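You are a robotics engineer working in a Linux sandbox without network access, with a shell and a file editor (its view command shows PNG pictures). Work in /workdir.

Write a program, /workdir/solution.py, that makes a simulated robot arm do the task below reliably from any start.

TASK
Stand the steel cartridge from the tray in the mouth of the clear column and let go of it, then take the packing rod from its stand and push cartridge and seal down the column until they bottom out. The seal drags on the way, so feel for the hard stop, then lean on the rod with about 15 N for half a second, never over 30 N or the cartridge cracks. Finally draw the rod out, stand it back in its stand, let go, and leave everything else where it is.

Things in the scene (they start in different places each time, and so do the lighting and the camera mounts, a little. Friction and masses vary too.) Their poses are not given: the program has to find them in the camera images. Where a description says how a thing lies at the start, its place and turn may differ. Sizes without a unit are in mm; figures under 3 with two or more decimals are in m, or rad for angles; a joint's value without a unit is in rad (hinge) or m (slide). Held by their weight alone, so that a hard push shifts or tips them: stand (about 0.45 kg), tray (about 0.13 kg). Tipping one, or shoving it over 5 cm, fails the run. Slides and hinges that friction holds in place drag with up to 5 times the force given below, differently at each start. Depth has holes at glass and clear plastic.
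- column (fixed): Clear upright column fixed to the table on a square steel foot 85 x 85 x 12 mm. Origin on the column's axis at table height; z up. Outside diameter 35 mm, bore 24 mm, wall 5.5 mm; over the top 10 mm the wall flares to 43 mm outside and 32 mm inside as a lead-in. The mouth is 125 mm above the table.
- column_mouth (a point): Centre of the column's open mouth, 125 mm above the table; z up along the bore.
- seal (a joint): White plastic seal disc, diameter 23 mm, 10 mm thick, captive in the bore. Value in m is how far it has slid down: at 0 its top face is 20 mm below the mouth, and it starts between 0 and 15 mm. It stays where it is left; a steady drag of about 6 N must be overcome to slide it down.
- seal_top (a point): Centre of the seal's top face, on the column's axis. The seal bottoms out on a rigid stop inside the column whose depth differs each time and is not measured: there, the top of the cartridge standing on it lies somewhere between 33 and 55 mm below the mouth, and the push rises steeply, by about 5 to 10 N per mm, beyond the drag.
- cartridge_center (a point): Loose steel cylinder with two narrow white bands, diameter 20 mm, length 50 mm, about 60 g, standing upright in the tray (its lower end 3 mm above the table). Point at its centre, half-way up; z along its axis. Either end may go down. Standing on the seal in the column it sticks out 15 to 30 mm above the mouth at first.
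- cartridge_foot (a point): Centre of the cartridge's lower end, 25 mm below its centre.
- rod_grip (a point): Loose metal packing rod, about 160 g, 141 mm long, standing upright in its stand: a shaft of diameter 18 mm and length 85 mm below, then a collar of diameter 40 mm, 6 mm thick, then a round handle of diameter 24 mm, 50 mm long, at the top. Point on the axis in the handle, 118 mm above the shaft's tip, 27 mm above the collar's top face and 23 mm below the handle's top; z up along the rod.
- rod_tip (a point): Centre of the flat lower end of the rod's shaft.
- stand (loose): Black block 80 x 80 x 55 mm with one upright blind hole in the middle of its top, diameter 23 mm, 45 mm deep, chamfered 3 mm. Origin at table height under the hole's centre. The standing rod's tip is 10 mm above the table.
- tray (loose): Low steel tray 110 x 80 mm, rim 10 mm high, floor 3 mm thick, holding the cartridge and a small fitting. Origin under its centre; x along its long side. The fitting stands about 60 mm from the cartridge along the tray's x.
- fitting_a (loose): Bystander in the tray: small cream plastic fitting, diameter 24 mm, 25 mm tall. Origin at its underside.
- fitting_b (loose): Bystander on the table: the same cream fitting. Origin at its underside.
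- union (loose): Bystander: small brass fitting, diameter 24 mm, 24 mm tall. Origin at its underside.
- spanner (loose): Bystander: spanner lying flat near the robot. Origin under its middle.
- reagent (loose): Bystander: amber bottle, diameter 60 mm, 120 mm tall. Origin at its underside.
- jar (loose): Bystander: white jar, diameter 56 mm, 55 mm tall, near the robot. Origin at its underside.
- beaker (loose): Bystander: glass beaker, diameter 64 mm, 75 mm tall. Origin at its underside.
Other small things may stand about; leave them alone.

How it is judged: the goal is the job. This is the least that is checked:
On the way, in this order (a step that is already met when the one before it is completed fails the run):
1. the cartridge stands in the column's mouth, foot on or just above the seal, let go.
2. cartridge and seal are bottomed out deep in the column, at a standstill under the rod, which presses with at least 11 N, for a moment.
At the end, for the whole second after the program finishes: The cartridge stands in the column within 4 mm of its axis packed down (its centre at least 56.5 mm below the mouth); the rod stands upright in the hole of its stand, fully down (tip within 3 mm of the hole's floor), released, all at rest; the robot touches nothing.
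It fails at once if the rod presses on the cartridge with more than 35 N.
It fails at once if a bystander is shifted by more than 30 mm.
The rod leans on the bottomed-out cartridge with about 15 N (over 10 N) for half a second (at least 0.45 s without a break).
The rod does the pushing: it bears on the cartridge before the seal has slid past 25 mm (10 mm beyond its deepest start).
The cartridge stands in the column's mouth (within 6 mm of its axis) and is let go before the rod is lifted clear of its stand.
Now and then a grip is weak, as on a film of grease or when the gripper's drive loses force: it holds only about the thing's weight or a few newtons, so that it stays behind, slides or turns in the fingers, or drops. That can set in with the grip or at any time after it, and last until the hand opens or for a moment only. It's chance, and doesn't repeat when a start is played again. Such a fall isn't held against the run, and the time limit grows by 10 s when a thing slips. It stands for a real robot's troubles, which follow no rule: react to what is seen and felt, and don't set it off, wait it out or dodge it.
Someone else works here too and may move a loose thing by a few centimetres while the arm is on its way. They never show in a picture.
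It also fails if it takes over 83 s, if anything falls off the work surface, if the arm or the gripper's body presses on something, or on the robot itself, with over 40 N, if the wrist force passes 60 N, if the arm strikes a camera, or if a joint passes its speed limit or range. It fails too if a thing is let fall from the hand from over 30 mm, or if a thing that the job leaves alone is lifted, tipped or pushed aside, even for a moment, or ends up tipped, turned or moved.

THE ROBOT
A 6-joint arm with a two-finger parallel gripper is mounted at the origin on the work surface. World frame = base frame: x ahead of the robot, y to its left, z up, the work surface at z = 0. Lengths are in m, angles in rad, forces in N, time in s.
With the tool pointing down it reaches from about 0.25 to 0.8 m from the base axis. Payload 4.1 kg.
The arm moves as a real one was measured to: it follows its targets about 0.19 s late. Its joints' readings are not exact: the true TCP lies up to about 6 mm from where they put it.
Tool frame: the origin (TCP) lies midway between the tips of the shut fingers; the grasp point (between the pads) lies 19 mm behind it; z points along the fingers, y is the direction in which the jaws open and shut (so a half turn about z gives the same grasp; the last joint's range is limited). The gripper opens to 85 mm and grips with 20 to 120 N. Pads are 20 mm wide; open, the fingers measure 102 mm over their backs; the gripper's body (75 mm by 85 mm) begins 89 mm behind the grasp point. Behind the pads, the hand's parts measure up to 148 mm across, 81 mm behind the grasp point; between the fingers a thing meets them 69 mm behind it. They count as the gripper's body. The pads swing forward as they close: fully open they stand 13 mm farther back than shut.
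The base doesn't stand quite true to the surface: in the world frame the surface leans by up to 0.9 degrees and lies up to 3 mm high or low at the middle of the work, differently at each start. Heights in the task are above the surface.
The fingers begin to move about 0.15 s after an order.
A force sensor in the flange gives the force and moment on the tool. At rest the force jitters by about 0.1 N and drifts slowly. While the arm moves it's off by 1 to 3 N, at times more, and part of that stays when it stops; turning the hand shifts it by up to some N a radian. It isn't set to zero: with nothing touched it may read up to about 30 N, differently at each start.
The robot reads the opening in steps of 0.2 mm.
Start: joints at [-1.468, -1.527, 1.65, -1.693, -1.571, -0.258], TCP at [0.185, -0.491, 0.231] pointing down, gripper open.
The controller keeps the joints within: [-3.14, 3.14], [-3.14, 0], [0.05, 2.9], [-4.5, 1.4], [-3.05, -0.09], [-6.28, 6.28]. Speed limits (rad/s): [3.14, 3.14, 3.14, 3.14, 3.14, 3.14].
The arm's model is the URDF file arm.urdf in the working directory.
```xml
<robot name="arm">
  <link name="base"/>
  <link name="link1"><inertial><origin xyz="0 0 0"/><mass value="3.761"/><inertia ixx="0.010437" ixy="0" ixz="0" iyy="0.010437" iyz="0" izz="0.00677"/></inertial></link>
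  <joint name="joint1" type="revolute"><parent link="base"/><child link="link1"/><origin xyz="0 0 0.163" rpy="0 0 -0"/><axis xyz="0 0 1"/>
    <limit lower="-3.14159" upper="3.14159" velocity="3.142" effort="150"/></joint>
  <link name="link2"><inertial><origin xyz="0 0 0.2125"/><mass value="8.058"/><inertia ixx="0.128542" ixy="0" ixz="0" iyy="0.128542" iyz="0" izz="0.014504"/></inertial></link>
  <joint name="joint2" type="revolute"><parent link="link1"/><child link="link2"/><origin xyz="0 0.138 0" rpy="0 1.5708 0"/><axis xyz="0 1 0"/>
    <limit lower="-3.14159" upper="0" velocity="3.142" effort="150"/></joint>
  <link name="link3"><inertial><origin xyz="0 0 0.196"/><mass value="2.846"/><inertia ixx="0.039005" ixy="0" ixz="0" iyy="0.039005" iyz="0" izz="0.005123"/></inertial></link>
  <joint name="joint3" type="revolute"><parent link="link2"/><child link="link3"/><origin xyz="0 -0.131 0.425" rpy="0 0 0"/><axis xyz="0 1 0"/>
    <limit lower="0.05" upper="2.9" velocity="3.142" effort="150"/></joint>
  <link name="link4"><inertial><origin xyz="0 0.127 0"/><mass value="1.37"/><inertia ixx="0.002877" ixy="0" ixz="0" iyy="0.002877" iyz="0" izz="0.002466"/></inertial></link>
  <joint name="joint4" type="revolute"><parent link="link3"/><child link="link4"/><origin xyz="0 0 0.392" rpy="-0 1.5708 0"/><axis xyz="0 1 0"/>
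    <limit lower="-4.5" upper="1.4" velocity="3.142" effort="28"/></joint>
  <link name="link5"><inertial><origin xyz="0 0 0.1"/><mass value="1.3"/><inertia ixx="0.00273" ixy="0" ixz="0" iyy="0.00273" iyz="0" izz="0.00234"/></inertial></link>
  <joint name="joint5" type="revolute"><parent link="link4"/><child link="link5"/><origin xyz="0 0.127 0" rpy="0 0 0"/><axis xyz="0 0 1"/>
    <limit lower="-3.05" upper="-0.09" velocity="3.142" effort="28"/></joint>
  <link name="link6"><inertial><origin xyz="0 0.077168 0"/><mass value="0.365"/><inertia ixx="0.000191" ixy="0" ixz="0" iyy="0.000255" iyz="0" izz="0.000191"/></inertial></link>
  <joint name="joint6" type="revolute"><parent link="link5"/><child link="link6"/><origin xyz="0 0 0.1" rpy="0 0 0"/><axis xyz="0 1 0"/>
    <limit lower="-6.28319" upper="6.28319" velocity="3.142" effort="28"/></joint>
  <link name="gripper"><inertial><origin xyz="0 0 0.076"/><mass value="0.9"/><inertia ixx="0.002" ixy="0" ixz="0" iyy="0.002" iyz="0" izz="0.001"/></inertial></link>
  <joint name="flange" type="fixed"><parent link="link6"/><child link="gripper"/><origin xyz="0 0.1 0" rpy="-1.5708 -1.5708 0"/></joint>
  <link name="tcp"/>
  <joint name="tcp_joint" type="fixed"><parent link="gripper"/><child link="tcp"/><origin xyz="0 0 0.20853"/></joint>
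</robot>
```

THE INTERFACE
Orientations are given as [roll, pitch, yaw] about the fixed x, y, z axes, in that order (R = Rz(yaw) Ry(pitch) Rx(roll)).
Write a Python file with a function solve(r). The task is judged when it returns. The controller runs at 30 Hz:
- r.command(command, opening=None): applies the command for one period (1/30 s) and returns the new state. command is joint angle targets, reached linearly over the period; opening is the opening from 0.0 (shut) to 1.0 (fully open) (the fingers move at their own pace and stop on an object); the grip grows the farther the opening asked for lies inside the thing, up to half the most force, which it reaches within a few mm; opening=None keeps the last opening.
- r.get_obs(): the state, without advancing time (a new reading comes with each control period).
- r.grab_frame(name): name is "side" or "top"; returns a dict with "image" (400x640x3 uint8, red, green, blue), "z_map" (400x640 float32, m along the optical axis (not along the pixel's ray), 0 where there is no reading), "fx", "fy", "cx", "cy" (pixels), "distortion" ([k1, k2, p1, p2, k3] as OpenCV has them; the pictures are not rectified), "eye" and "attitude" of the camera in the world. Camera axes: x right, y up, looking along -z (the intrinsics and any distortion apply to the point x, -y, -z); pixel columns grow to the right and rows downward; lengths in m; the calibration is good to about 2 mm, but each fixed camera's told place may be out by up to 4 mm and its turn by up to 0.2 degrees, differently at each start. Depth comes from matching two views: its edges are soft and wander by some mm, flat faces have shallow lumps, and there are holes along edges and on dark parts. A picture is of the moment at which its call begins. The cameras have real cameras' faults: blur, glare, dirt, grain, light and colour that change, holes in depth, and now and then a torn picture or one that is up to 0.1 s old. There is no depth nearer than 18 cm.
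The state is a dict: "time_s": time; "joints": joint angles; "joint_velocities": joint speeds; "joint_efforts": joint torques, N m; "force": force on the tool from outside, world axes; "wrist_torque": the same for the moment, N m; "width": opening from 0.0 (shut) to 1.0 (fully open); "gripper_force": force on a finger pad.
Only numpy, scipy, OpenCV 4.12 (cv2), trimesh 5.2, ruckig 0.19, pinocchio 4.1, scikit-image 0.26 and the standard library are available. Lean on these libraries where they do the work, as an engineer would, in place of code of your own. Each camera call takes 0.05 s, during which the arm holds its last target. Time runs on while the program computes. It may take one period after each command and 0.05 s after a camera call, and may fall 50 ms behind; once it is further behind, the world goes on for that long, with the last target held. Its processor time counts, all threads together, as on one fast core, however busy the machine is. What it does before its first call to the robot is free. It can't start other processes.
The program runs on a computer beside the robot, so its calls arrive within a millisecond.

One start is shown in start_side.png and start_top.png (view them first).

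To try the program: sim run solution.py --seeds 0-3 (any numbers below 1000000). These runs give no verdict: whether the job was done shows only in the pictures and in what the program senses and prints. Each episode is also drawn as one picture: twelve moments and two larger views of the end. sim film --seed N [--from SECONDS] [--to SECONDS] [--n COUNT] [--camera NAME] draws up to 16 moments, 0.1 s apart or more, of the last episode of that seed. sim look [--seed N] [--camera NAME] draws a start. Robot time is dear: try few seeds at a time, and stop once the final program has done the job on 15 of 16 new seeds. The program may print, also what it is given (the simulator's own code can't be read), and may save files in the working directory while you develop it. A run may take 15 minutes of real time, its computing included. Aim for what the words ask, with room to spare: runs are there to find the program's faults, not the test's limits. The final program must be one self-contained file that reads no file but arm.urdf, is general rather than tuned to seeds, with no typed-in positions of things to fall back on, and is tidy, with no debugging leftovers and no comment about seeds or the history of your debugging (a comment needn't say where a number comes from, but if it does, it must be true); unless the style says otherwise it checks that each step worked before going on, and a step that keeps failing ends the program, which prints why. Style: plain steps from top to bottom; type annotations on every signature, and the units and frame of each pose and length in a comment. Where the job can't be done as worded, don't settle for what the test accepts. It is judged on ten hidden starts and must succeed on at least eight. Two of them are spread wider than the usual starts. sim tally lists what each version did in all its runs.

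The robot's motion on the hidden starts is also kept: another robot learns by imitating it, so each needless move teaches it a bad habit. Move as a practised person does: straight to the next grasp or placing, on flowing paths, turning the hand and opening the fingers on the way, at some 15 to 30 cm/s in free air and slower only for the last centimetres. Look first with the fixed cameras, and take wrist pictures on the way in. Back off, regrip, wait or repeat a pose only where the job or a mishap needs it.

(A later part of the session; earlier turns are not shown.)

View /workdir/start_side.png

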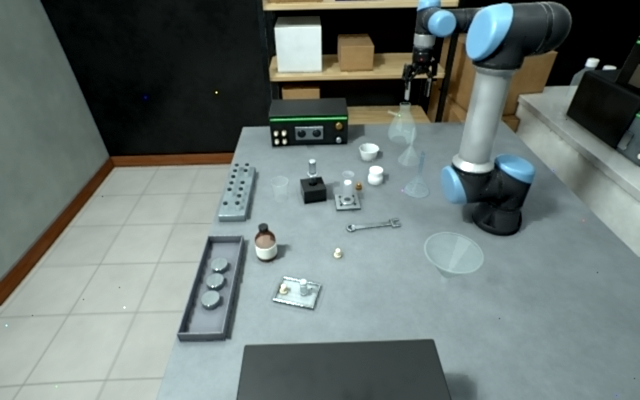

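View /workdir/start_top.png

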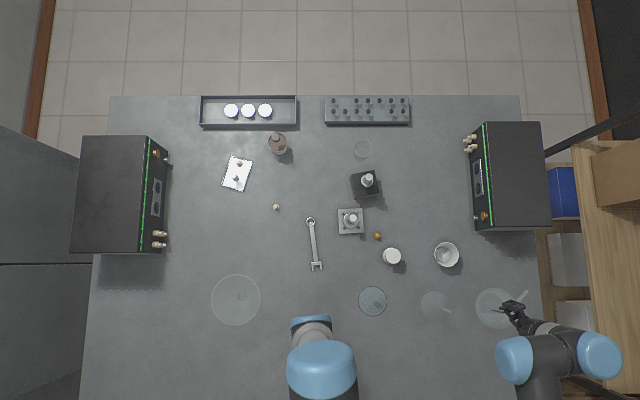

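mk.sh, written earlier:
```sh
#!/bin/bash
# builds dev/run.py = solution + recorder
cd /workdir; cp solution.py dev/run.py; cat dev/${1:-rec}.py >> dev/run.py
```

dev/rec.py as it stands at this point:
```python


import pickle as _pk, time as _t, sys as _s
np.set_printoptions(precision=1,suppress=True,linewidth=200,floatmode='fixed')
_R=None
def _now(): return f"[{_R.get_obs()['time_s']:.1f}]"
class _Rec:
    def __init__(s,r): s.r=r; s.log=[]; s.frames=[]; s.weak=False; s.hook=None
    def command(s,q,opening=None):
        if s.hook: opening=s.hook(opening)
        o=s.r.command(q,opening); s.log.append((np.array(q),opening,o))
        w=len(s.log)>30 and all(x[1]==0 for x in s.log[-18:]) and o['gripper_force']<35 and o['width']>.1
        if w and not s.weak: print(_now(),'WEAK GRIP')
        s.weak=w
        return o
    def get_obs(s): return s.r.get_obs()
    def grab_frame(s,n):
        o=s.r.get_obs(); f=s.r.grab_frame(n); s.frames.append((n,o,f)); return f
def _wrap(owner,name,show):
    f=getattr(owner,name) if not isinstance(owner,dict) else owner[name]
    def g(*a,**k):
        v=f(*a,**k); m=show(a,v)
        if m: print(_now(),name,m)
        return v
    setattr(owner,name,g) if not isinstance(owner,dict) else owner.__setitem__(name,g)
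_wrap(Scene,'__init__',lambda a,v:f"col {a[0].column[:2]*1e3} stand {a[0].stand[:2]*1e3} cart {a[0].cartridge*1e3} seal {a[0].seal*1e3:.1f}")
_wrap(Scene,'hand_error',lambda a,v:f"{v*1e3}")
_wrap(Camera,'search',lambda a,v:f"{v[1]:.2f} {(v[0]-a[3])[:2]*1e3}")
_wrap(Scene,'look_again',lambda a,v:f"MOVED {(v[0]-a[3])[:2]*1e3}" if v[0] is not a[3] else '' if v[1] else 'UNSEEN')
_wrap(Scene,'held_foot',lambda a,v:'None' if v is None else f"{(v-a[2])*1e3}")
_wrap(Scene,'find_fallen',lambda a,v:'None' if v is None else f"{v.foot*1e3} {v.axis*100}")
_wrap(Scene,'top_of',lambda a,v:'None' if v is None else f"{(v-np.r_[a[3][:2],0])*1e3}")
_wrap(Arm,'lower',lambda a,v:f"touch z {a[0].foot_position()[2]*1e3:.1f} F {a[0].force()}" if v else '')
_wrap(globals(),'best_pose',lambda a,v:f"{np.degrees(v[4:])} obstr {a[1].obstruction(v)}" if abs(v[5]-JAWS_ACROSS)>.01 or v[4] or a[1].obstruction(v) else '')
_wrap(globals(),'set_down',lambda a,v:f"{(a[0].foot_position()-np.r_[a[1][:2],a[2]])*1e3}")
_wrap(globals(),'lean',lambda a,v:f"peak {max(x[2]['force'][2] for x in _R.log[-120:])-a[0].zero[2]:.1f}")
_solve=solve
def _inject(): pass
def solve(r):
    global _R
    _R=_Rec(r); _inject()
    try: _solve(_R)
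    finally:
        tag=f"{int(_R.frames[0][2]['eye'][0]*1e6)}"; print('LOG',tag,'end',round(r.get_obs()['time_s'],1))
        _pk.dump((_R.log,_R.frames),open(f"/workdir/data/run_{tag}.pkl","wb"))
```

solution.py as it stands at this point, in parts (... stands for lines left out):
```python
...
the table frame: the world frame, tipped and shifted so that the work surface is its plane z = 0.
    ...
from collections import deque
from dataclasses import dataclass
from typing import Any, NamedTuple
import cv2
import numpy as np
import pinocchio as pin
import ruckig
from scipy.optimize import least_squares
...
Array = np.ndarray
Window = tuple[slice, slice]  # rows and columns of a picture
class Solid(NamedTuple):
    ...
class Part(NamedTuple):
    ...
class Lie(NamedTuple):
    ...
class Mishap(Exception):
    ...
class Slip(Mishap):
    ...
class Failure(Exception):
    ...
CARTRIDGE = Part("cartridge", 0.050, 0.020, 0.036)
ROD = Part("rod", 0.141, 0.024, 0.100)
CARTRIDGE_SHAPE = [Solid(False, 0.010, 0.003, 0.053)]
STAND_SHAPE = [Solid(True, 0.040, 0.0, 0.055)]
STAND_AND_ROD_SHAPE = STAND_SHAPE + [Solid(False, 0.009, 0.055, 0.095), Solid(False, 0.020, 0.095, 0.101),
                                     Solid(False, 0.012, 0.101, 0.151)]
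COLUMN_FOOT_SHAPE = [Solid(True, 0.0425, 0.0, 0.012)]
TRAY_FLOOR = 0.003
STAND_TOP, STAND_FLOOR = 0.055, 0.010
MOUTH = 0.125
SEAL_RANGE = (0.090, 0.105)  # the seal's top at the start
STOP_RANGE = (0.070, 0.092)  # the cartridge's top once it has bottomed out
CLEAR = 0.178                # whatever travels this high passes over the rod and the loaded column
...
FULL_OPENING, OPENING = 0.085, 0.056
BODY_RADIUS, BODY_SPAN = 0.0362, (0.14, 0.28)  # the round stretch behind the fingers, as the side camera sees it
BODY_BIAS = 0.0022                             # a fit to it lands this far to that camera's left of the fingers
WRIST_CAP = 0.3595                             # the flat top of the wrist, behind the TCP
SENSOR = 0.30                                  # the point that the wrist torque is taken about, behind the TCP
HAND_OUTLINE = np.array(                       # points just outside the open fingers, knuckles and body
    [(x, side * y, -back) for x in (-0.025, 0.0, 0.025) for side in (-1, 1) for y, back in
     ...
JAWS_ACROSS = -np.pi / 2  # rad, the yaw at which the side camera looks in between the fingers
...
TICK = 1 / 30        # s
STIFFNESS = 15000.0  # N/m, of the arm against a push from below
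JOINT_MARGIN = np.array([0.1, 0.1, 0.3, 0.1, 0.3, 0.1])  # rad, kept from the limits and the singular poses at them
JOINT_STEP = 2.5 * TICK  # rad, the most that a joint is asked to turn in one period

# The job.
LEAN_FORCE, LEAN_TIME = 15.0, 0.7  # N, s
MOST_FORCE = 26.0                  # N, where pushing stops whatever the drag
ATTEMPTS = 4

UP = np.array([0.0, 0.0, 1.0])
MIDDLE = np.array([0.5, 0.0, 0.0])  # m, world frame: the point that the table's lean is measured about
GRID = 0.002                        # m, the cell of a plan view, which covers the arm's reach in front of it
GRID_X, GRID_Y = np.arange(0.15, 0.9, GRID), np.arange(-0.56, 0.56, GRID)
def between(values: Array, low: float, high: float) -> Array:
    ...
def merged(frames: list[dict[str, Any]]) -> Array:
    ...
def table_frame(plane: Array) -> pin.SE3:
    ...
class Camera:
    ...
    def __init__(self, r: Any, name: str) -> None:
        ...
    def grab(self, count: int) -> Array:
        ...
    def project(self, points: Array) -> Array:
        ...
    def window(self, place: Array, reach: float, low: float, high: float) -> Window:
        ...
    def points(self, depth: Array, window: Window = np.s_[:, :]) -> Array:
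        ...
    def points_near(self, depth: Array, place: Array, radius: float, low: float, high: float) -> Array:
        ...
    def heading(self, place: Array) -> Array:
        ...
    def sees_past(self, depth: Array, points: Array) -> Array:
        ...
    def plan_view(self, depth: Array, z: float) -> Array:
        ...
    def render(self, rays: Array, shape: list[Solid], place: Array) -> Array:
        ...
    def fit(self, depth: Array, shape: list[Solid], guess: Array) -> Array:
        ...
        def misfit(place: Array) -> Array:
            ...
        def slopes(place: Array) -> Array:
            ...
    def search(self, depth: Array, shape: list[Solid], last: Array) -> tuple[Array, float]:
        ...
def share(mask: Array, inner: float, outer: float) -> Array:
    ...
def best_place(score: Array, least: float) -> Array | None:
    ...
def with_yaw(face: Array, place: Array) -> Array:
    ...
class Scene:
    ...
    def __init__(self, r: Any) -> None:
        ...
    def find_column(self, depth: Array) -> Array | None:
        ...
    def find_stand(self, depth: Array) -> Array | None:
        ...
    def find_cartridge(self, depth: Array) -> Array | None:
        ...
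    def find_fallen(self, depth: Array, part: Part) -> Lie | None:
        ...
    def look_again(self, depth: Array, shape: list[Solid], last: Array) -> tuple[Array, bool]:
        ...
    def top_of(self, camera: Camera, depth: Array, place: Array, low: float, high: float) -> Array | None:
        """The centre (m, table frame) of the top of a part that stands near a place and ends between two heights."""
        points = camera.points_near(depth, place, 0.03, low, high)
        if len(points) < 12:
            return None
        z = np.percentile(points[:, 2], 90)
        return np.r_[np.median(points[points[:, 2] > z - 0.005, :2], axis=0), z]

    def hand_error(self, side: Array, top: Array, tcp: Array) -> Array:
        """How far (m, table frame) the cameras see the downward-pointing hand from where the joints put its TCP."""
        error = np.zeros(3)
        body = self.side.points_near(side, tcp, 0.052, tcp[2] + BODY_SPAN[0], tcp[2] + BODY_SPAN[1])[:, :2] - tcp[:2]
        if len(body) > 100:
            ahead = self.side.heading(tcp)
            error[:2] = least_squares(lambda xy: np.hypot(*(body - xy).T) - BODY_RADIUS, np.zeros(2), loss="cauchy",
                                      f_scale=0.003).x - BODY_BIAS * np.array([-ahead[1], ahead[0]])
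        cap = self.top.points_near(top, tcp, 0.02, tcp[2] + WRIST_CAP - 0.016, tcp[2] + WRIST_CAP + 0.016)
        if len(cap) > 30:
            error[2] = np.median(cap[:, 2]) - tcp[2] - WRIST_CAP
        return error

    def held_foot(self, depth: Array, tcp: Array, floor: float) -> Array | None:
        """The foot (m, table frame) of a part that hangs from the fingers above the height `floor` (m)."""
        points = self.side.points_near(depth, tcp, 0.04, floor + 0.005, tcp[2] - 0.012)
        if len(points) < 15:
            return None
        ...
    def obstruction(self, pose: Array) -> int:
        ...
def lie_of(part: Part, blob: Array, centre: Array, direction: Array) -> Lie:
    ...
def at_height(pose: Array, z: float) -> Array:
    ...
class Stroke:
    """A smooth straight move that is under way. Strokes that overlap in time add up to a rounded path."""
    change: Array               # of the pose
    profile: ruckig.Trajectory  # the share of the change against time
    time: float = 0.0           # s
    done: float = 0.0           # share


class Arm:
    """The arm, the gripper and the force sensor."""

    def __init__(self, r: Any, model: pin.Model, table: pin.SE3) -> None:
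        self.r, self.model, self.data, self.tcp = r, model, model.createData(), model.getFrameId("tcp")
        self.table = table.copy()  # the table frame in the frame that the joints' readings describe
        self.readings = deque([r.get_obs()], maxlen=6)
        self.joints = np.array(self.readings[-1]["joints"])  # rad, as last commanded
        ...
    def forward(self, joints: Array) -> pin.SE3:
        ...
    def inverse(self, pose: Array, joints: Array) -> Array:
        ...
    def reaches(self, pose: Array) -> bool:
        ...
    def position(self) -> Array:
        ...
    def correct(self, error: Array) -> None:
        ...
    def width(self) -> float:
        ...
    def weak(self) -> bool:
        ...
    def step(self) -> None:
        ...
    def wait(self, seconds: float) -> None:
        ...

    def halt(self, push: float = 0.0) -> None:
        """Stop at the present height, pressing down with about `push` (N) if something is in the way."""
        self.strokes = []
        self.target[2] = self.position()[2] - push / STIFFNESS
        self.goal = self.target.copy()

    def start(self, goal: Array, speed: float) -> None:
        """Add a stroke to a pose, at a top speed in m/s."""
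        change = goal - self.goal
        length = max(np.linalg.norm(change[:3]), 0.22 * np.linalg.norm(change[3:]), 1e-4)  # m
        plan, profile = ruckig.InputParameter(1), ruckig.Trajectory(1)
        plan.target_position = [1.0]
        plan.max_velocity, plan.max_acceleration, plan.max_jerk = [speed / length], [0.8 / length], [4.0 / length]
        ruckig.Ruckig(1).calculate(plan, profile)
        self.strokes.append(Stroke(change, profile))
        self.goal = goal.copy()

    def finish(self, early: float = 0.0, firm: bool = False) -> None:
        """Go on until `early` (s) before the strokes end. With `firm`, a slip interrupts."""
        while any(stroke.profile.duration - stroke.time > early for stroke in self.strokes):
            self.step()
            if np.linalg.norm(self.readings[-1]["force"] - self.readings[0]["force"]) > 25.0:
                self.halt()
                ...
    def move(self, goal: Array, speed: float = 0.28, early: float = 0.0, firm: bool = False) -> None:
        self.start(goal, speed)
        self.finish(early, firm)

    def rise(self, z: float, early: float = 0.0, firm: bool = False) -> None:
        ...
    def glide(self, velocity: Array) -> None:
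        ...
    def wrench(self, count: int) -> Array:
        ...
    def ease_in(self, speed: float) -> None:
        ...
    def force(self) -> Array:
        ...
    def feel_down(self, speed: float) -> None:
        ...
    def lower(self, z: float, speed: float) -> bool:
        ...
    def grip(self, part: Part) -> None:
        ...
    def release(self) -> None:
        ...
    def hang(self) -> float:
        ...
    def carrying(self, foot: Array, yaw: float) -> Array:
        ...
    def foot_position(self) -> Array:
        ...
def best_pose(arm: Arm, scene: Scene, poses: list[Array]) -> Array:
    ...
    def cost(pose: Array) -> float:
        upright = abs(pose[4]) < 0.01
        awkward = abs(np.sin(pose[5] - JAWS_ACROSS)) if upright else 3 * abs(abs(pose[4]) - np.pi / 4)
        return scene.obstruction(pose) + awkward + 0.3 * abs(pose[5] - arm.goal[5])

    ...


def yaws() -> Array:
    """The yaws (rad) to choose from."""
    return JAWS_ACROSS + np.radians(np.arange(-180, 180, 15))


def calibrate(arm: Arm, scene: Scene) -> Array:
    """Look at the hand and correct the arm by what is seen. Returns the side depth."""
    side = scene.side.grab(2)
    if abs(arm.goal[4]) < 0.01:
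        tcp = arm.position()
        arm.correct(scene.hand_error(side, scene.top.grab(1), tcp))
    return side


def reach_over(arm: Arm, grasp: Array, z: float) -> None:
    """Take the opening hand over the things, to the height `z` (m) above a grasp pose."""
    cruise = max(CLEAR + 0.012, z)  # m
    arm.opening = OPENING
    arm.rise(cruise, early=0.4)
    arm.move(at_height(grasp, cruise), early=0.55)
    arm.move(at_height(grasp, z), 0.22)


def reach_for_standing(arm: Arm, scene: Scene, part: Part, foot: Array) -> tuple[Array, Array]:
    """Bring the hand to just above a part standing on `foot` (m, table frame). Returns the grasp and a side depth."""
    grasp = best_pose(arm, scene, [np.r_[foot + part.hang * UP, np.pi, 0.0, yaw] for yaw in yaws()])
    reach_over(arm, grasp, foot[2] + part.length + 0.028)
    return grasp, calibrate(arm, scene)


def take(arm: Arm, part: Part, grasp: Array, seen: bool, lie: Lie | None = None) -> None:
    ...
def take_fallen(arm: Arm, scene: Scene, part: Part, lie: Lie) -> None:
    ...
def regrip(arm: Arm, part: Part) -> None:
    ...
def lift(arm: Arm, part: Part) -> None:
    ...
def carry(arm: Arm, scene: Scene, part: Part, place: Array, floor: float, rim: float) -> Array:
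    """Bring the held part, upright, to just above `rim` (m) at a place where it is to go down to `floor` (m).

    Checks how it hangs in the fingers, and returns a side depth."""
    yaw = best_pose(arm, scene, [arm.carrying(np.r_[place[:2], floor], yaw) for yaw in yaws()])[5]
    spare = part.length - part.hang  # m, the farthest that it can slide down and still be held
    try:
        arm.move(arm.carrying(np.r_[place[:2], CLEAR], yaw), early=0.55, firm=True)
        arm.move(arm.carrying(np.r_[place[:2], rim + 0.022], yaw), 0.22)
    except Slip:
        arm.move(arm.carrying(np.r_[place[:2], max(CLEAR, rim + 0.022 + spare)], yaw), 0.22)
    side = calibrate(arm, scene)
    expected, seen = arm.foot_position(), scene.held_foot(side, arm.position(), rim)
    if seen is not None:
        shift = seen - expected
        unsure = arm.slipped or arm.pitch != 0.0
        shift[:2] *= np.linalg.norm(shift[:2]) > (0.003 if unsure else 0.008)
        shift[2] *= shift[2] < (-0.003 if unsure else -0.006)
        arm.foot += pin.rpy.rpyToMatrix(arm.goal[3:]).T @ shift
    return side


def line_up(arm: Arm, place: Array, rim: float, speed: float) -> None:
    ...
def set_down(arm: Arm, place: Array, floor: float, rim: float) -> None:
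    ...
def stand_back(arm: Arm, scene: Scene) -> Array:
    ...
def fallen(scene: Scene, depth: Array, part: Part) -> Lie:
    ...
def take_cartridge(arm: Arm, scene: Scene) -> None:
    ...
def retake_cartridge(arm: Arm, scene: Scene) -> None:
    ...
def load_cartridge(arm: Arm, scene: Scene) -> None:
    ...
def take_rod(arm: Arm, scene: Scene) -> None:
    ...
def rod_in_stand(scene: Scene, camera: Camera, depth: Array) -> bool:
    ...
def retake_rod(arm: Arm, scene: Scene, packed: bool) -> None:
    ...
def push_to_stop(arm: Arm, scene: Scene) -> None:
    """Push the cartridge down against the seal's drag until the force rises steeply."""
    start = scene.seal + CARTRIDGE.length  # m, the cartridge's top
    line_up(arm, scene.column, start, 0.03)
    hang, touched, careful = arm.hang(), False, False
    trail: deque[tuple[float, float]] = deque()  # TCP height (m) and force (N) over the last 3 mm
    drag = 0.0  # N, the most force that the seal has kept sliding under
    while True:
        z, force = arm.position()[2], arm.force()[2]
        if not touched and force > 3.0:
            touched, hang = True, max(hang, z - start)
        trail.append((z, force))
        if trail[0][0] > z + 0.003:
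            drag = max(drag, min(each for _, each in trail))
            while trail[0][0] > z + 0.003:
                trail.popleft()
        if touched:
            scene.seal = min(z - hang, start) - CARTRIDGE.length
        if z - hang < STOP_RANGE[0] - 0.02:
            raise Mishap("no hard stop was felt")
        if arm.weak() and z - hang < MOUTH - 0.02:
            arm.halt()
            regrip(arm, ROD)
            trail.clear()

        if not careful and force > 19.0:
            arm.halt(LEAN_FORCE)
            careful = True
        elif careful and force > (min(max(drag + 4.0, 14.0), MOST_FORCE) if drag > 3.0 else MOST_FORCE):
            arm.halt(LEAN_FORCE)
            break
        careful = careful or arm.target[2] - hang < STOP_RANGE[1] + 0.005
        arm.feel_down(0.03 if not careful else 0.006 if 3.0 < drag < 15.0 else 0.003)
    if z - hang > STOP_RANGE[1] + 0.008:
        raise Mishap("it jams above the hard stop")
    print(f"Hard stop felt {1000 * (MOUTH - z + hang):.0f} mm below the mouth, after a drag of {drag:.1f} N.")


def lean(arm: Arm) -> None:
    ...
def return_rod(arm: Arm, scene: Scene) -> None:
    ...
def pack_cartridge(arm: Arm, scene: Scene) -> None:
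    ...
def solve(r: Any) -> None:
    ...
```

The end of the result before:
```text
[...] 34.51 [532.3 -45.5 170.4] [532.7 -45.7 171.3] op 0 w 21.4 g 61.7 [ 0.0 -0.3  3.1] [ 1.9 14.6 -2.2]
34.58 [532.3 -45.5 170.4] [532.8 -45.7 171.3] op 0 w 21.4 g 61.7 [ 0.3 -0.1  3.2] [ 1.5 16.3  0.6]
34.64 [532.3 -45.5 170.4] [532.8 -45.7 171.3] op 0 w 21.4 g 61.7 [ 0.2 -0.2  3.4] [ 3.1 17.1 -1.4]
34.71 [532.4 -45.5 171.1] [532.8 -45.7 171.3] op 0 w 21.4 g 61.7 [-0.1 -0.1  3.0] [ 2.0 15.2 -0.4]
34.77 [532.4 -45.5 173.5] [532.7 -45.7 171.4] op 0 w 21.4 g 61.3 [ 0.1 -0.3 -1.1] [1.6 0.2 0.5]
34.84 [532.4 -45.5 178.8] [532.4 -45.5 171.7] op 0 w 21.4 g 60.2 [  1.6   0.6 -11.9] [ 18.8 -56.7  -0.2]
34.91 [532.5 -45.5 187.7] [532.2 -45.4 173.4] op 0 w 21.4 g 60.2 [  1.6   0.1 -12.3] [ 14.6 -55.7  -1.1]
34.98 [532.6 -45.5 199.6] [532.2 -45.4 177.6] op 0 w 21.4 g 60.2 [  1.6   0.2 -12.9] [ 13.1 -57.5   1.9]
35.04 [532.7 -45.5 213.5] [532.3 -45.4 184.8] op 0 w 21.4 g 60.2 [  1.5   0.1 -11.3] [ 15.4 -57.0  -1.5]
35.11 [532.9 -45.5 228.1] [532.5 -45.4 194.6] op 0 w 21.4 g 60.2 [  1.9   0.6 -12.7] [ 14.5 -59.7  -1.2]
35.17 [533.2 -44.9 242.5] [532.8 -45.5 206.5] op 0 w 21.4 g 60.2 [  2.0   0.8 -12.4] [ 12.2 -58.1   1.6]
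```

```bash
cd /workdir; cat > dev/p1.py <<'E'
s=open('solution.py').read()
def rep(a,b):
    global s
    assert s.count(a)==1,a
    s=s.replace(a,b)
rep('''    def hand_error(self, side: Array, top: Array, tcp: Array) -> Array:
        """How far (m, table frame) the cameras see the downward-pointing hand from where the joints put its TCP."""
        error = np.zeros(3)
        body = self.side.points_near(side, tcp, 0.052, tcp[2] + BODY_SPAN[0], tcp[2] + BODY_SPAN[1])[:, :2] - tcp[:2]
        if len(body) > 100:
            ahead = self.side.heading(tcp)
            error[:2] = least_squares(lambda xy: np.hypot(*(body - xy).T) - BODY_RADIUS, np.zeros(2), loss="cauchy",
                                      f_scale=0.003).x - BODY_BIAS * np.array([-ahead[1], ahead[0]])
        cap = self.top.points_near(top, tcp, 0.02, tcp[2] + WRIST_CAP - 0.016, tcp[2] + WRIST_CAP + 0.016)
        if len(cap) > 30:
            error[2] = np.median(cap[:, 2]) - tcp[2] - WRIST_CAP
        return error
''','''    def hand_offset(self, depth: Array, tcp: Array) -> Array:
        """How far [x, y] (m) a side depth shows the downward-pointing hand from where the joints put its TCP."""
        body = self.side.points_near(depth, tcp, 0.052, tcp[2] + BODY_SPAN[0], tcp[2] + BODY_SPAN[1])[:, :2] - tcp[:2]
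        if len(body) < 100:
            return np.zeros(2)

        def misfit(centre: Array) -> Array:
            return np.hypot(*(body - centre).T) - BODY_RADIUS

        ahead = self.side.heading(tcp)
        centre = least_squares(misfit, np.zeros(2), loss="cauchy", f_scale=0.003).x
        return centre - BODY_BIAS * np.array([-ahead[1], ahead[0]])

    def wrist_offset(self, depth: Array, tcp: Array) -> float:
        """How much higher (m) a top depth shows the downward-pointing hand than the joints put it."""
        z = tcp[2] + WRIST_CAP
        cap = self.top.points_near(depth, tcp, 0.02, z - 0.016, z + 0.016)
        return float(np.median(cap[:, 2]) - z) if len(cap) > 30 else 0.0
''')
rep('''    def start(self, goal: Array, speed: float) -> None:
        """Add a stroke to a pose, at a top speed in m/s."""
        change = goal - self.goal
        length = max(np.linalg.norm(change[:3]), 0.22 * np.linalg.norm(change[3:]), 1e-4)  # m
        plan, profile = ruckig.InputParameter(1), ruckig.Trajectory(1)
        plan.target_position = [1.0]
        plan.max_velocity, plan.max_acceleration, plan.max_jerk = [speed / length], [0.8 / length], [4.0 / length]
        ruckig.Ruckig(1).calculate(plan, profile)
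        self.strokes.append(Stroke(change, profile))
        self.goal = goal.copy()

''','')
rep('''        self.start(goal, speed)
        self.finish(early, firm)
''','''        """Add a stroke to a pose, at a top speed in m/s, and follow it as `finish` does."""
        self.strokes.append(plan_stroke(goal - self.goal, speed))
        self.goal = goal.copy()
        self.finish(early, firm)

    def swoop(self, goal: Array, cruise: float, firm: bool = False) -> None:
        """Go across at a TCP height (m) and curve down to a pose. The last stretch is straight down."""
        over = at_height(goal, cruise)
        self.move(over, early=np.clip(plan_stroke(goal - over, 0.22).profile.duration - 0.25, 0.0, 0.55), firm=firm)
        self.move(goal, 0.22)
''')
rep('''class Arm:
''','''def plan_stroke(change: Array, speed: float) -> Stroke:
    """A jerk-limited stroke for a change of pose, at a top speed in m/s. A turn of 1 rad counts as 0.22 m."""
    length = max(np.linalg.norm(change[:3]), 0.22 * np.linalg.norm(change[3:]), 1e-4)  # m
    limits, profile = ruckig.InputParameter(1), ruckig.Trajectory(1)
    limits.target_position = [1.0]
    limits.max_velocity, limits.max_acceleration, limits.max_jerk = [speed / length], [0.8 / length], [4.0 / length]
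    ruckig.Ruckig(1).calculate(limits, profile)
    return Stroke(change, profile)


class Arm:
''')
rep('''def calibrate(arm: Arm, scene: Scene) -> Array:
    """Look at the hand and correct the arm by what is seen. Returns the side depth."""
    side = scene.side.grab(2)
    if abs(arm.goal[4]) < 0.01:
        tcp = arm.position()
        arm.correct(scene.hand_error(side, scene.top.grab(1), tcp))
    return side
''','''def calibrate(arm: Arm, scene: Scene) -> tuple[Array, Array]:
    """Look at the arriving hand and correct the arm by what is seen.

    Returns the side depth, and where the TCP was (m, table frame) when that was taken."""
    for _ in range(12):
        if np.linalg.norm(arm.position()[:2] - arm.target[:2]) < 0.002:
            break
        arm.step()
    before = arm.position()
    side = scene.side.grab(2)
    after = arm.position()
    tcp, error = 0.7 * before + 0.3 * after, np.zeros(3)  # each picture is of the start of its call
    if abs(arm.goal[4]) < 0.01:
        top = scene.top.grab(1)
        error = np.r_[scene.hand_offset(side, tcp), scene.wrist_offset(top, after)]
        arm.correct(error)
    return side, tcp + error
''')
rep('''    arm.move(at_height(grasp, cruise), early=0.55)
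    arm.move(at_height(grasp, z), 0.22)
''','''    arm.swoop(at_height(grasp, z), cruise)
''')
rep("return grasp, calibrate(arm, scene)","return grasp, calibrate(arm, scene)[0]")
rep('''        arm.move(arm.carrying(np.r_[place[:2], CLEAR], yaw), early=0.55, firm=True)
        arm.move(arm.carrying(np.r_[place[:2], rim + 0.022], yaw), 0.22)
''','''        arm.swoop(arm.carrying(np.r_[place[:2], rim + 0.022], yaw), CLEAR + arm.hang(), firm=True)
''')
rep('''    side = calibrate(arm, scene)
    expected, seen = arm.foot_position(), scene.held_foot(side, arm.position(), rim)
    if seen is not None:
        shift = seen - expected
''','''    side, tcp = calibrate(arm, scene)
    seen, to_tool = scene.held_foot(side, tcp, rim), pin.rpy.rpyToMatrix(arm.goal[3:]).T
    if seen is not None:
        shift = seen - tcp - to_tool.T @ arm.foot  # m, table frame; taken in only where it is beyond the noise
''')
rep("arm.foot += pin.rpy.rpyToMatrix(arm.goal[3:]).T @ shift","arm.foot += to_tool @ shift")
rep("return scene.obstruction(pose) + awkward","return 0.2 * scene.obstruction(pose) + awkward")
rep("else 3 * abs(abs(pose[4])","else 2 * abs(abs(pose[4])")
rep('''        if not careful and force > 19.0:
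            arm.halt(LEAN_FORCE)
            careful = True
        elif careful and force > (min(max(drag + 4.0, 14.0), MOST_FORCE) if drag > 3.0 else MOST_FORCE):
            arm.halt(LEAN_FORCE)
            break
        careful = careful or arm.target[2] - hang < STOP_RANGE[1] + 0.005
        arm.feel_down(0.03 if not careful else 0.006 if 3.0 < drag < 15.0 else 0.003)
''','''        # The arm stops late, which adds about 1 N for each mm/s: go slowly wherever the stop can be.
        limit = np.clip(drag + 4.0, 14.0, MOST_FORCE) if drag > 3.0 else MOST_FORCE  # N
        if force > (limit if careful else 22.0):
            arm.halt(LEAN_FORCE)
            if careful:
                break
            careful = True
            arm.wait(0.2)
        careful = careful or arm.target[2] - hang < STOP_RANGE[1] + 0.005
        arm.feel_down(0.001 * np.clip(28.0 - limit, 2.0, 6.0) if careful else 0.03)
''')
rep("MOST_FORCE = 26.0 ","MOST_FORCE = 27.0 ")
open('solution.py','w').write(s)
s=open('dev/rec.py').read()
rep("_wrap(Scene,'hand_error',lambda a,v:f\"{v*1e3}\")","_wrap(Arm,'correct',lambda a,v:f\"{a[1]*1e3}\")")
open('dev/rec.py','w').write(s)
E
python dev/p1.py; dev/mk.sh; time sim run dev/run.py --seeds 8-11
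```

```text
seed 8: ran (33.72 s, 0.47 s of it while the program computed)
  peaks (forces smoothed over 0.04 s; joint_speed as a share of its limit): {'wrist_N': 18.8, 'joint_speed': 0.26}
  printed:
    [0.8] __init__ col [520.7 225.0] stand [ 539.1 -107.1] cart [ 485.1 -272.8] seal 95.4
    [3.3] correct [-1.1 -2.2  1.3]
    [3.3] search 0.79 [ 3.2 -7.2]
    [8.1] correct [ 1.2  2.6 -0.1]
    [8.1] held_foot [  1.6  -3.8 -33.7]
    [10.6] lower touch z 95.9 F [-1.2 -0.3  6.2]
    [10.9] set_down [0.5 4.3 0.4]
    [13.5] correct [-1.5 -1.6  0.0]
    [13.5] search 0.92 [0.0 0.0]
    [15.1] WEAK GRIP
    Gripping the rod afresh.
    [19.1] correct [ 1.9  1.5 -0.3]
    [19.1] held_foot [  0.4  -1.7 -92.3]
    Hard stop felt 46 mm below the mouth, after a drag of 11.9 N.
    [25.8] lean peak 21.0
    [28.7] correct [-1.2 -1.6  0.4]
    [28.7] held_foot [  -0.9   -2.7 -103.7]
    [28.7] search 0.96 [0.0 0.0]
    [31.1] lower touch z 10.2 F [-1.8  0.4  8.7]
    [31.4] set_down [ 0.0 -0.0  0.1]
    [32.4] top_of [ -0.7   3.5 149.9]
    Done: the cartridge is packed and the rod is back in its stand.
    LOG 355374 end 32.4
seed 9: ran (33.28 s, 0.33 s of it while the program computed)
  peaks (forces smoothed over 0.04 s; joint_speed as a share of its limit): {'wrist_N': 18.4, 'joint_speed': 0.25}
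  printed:
    [0.6] __init__ col [550.2 251.7] stand [ 622.7 -154.2] cart [584.0 -35.1] seal 97.3
    [4.0] correct [ 5.8  1.4 -1.4]
    [4.0] search 0.87 [0.0 0.0]
    [5.5] WEAK GRIP
    Gripping the cartridge afresh.
    [9.4] correct [-1.0 -0.2 -0.4]
    [9.4] held_foot [ -1.0   1.1 -33.1]
    [11.6] lower touch z 96.2 F [-2.0 -0.5  7.7]
    [11.9] set_down [ 0.0  0.0 -1.2]
    [14.7] correct [ 0.9 -0.4 -0.8]
    [14.7] search 0.91 [3.6 0.0]
    [19.3] correct [-0.1  0.5  1.2]
    [19.3] held_foot [  1.2  -3.4 -99.6]
    Hard stop felt 41 mm below the mouth, after a drag of 12.1 N.
    [25.2] lean peak 20.6
    [28.3] correct [ 0.2 -0.6 -1.2]
    [28.3] held_foot [  1.3  -5.0 -98.1]
    [28.3] search 0.94 [3.6 0.0]
    [30.6] lower touch z 10.5 F [-0.0  0.1  3.3]
    [30.9] set_down [ 0.2 -0.0  0.4]
    [32.0] top_of [  1.5   7.0 150.5]
    Done: the cartridge is packed and the rod is back in its stand.
    LOG 338577 end 32.0
seed 10: ran (31.48 s, 0.57 s of it while the program computed)
  peaks (forces smoothed over 0.04 s; joint_speed as a share of its limit): {'wrist_N': 18.3, 'joint_speed': 0.25}
  printed:
    [0.9] __init__ col [520.0  25.7] stand [ 624.8 -264.1] cart [617.4 142.9] seal 92.9
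    [4.8] correct [-2.5 -2.7 -0.0]
    [4.8] search 0.90 [0.0 0.0]
    [8.4] correct [1.0 0.3 0.8]
    [8.4] held_foot [ -0.6  -0.5 -32.8]
    [10.4] lower touch z 94.6 F [-1.2  0.2  4.2]
    [10.7] set_down [ 0.0 -0.0  1.6]
    [13.2] correct [ 0.2 -0.7 -2.0]
    [13.2] search 0.91 [0.0 0.0]
    [17.3] correct [0.6 0.4 1.7]
    [17.3] held_foot [  0.5  -1.7 -93.6]
    Hard stop felt 34 mm below the mouth, after a drag of 12.3 N.
    [21.7] lean peak 21.0
    [24.4] correct [-0.6 -0.5 -1.9]
    [24.4] held_foot [  -1.9   -8.8 -104.0]
    [24.4] search 0.93 [0.0 0.0]
    [25.4] lower touch z 55.2 F [-0.3  0.2  3.6]
    [26.2] lower touch z 55.0 F [-1.2  0.5  6.2]
    [28.8] lower touch z 10.2 F [-0.9  0.1  6.3]
    [29.1] set_down [ 0.1 -5.8  0.1]
    [30.2] top_of [  1.2   7.9 149.3]
    Done: the cartridge is packed and the rod is back in its stand.
    LOG 366347 end 30.2
seed 11: ran (30.3 s, 0.65 s of it while the program computed)
  peaks (forces smoothed over 0.04 s; joint_speed as a share of its limit): {'wrist_N': 18.4, 'joint_speed': 0.24}
  printed:
    [0.9] __init__ col [595.0 166.8] stand [693.6 -64.3] cart [ 597.9 -195.4] seal 104.8
    [3.9] correct [-6.5 -0.6  2.9]
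    [3.9] search 0.90 [0.0 0.0]
    [8.3] correct [ 0.6 -0.1 -0.2]
    [8.3] held_foot [ -2.0  -2.4 -35.2]
    [10.3] lower touch z 104.7 F [-0.7 -0.2  4.7]
    [10.6] set_down [ 0.5  0.7 -0.3]
    [12.9] correct [ 0.5  0.2 -0.3]
    [12.9] search 0.85 [0.0 0.0]
    [16.8] correct [ 0.4 -0.0 -0.1]
    [16.8] held_foot [ -0.7  -3.1 -92.5]
    Hard stop felt 38 mm below the mouth, after a drag of 12.4 N.
    [22.8] lean peak 20.9
    [25.2] correct [-0.6 -0.4 -0.3]
    [25.2] held_foot [ -1.4  -0.1 -97.2]
    [25.2] search 0.90 [0.0 0.0]
    [27.6] lower touch z 10.0 F [-0.9  0.2  5.0]
    [27.9] set_down [ 0.0 -0.0 -0.1]
    [28.9] top_of [ -2.3   6.6 151.5]
    Done: the cartridge is packed and the rod is back in its stand.
    LOG 317729 end 28.9
seed 8 drawn, picture: /workdir/pics/film_23_8.png
seed 9 drawn, picture: /workdir/pics/film_23_9.png
seed 10 drawn, picture: /workdir/pics/film_23_10.png
seed 11 drawn, picture: /workdir/pics/film_23_11.png
4 run

real	1m57.980s
user	0m0.034s
sys	0m0.026s
```

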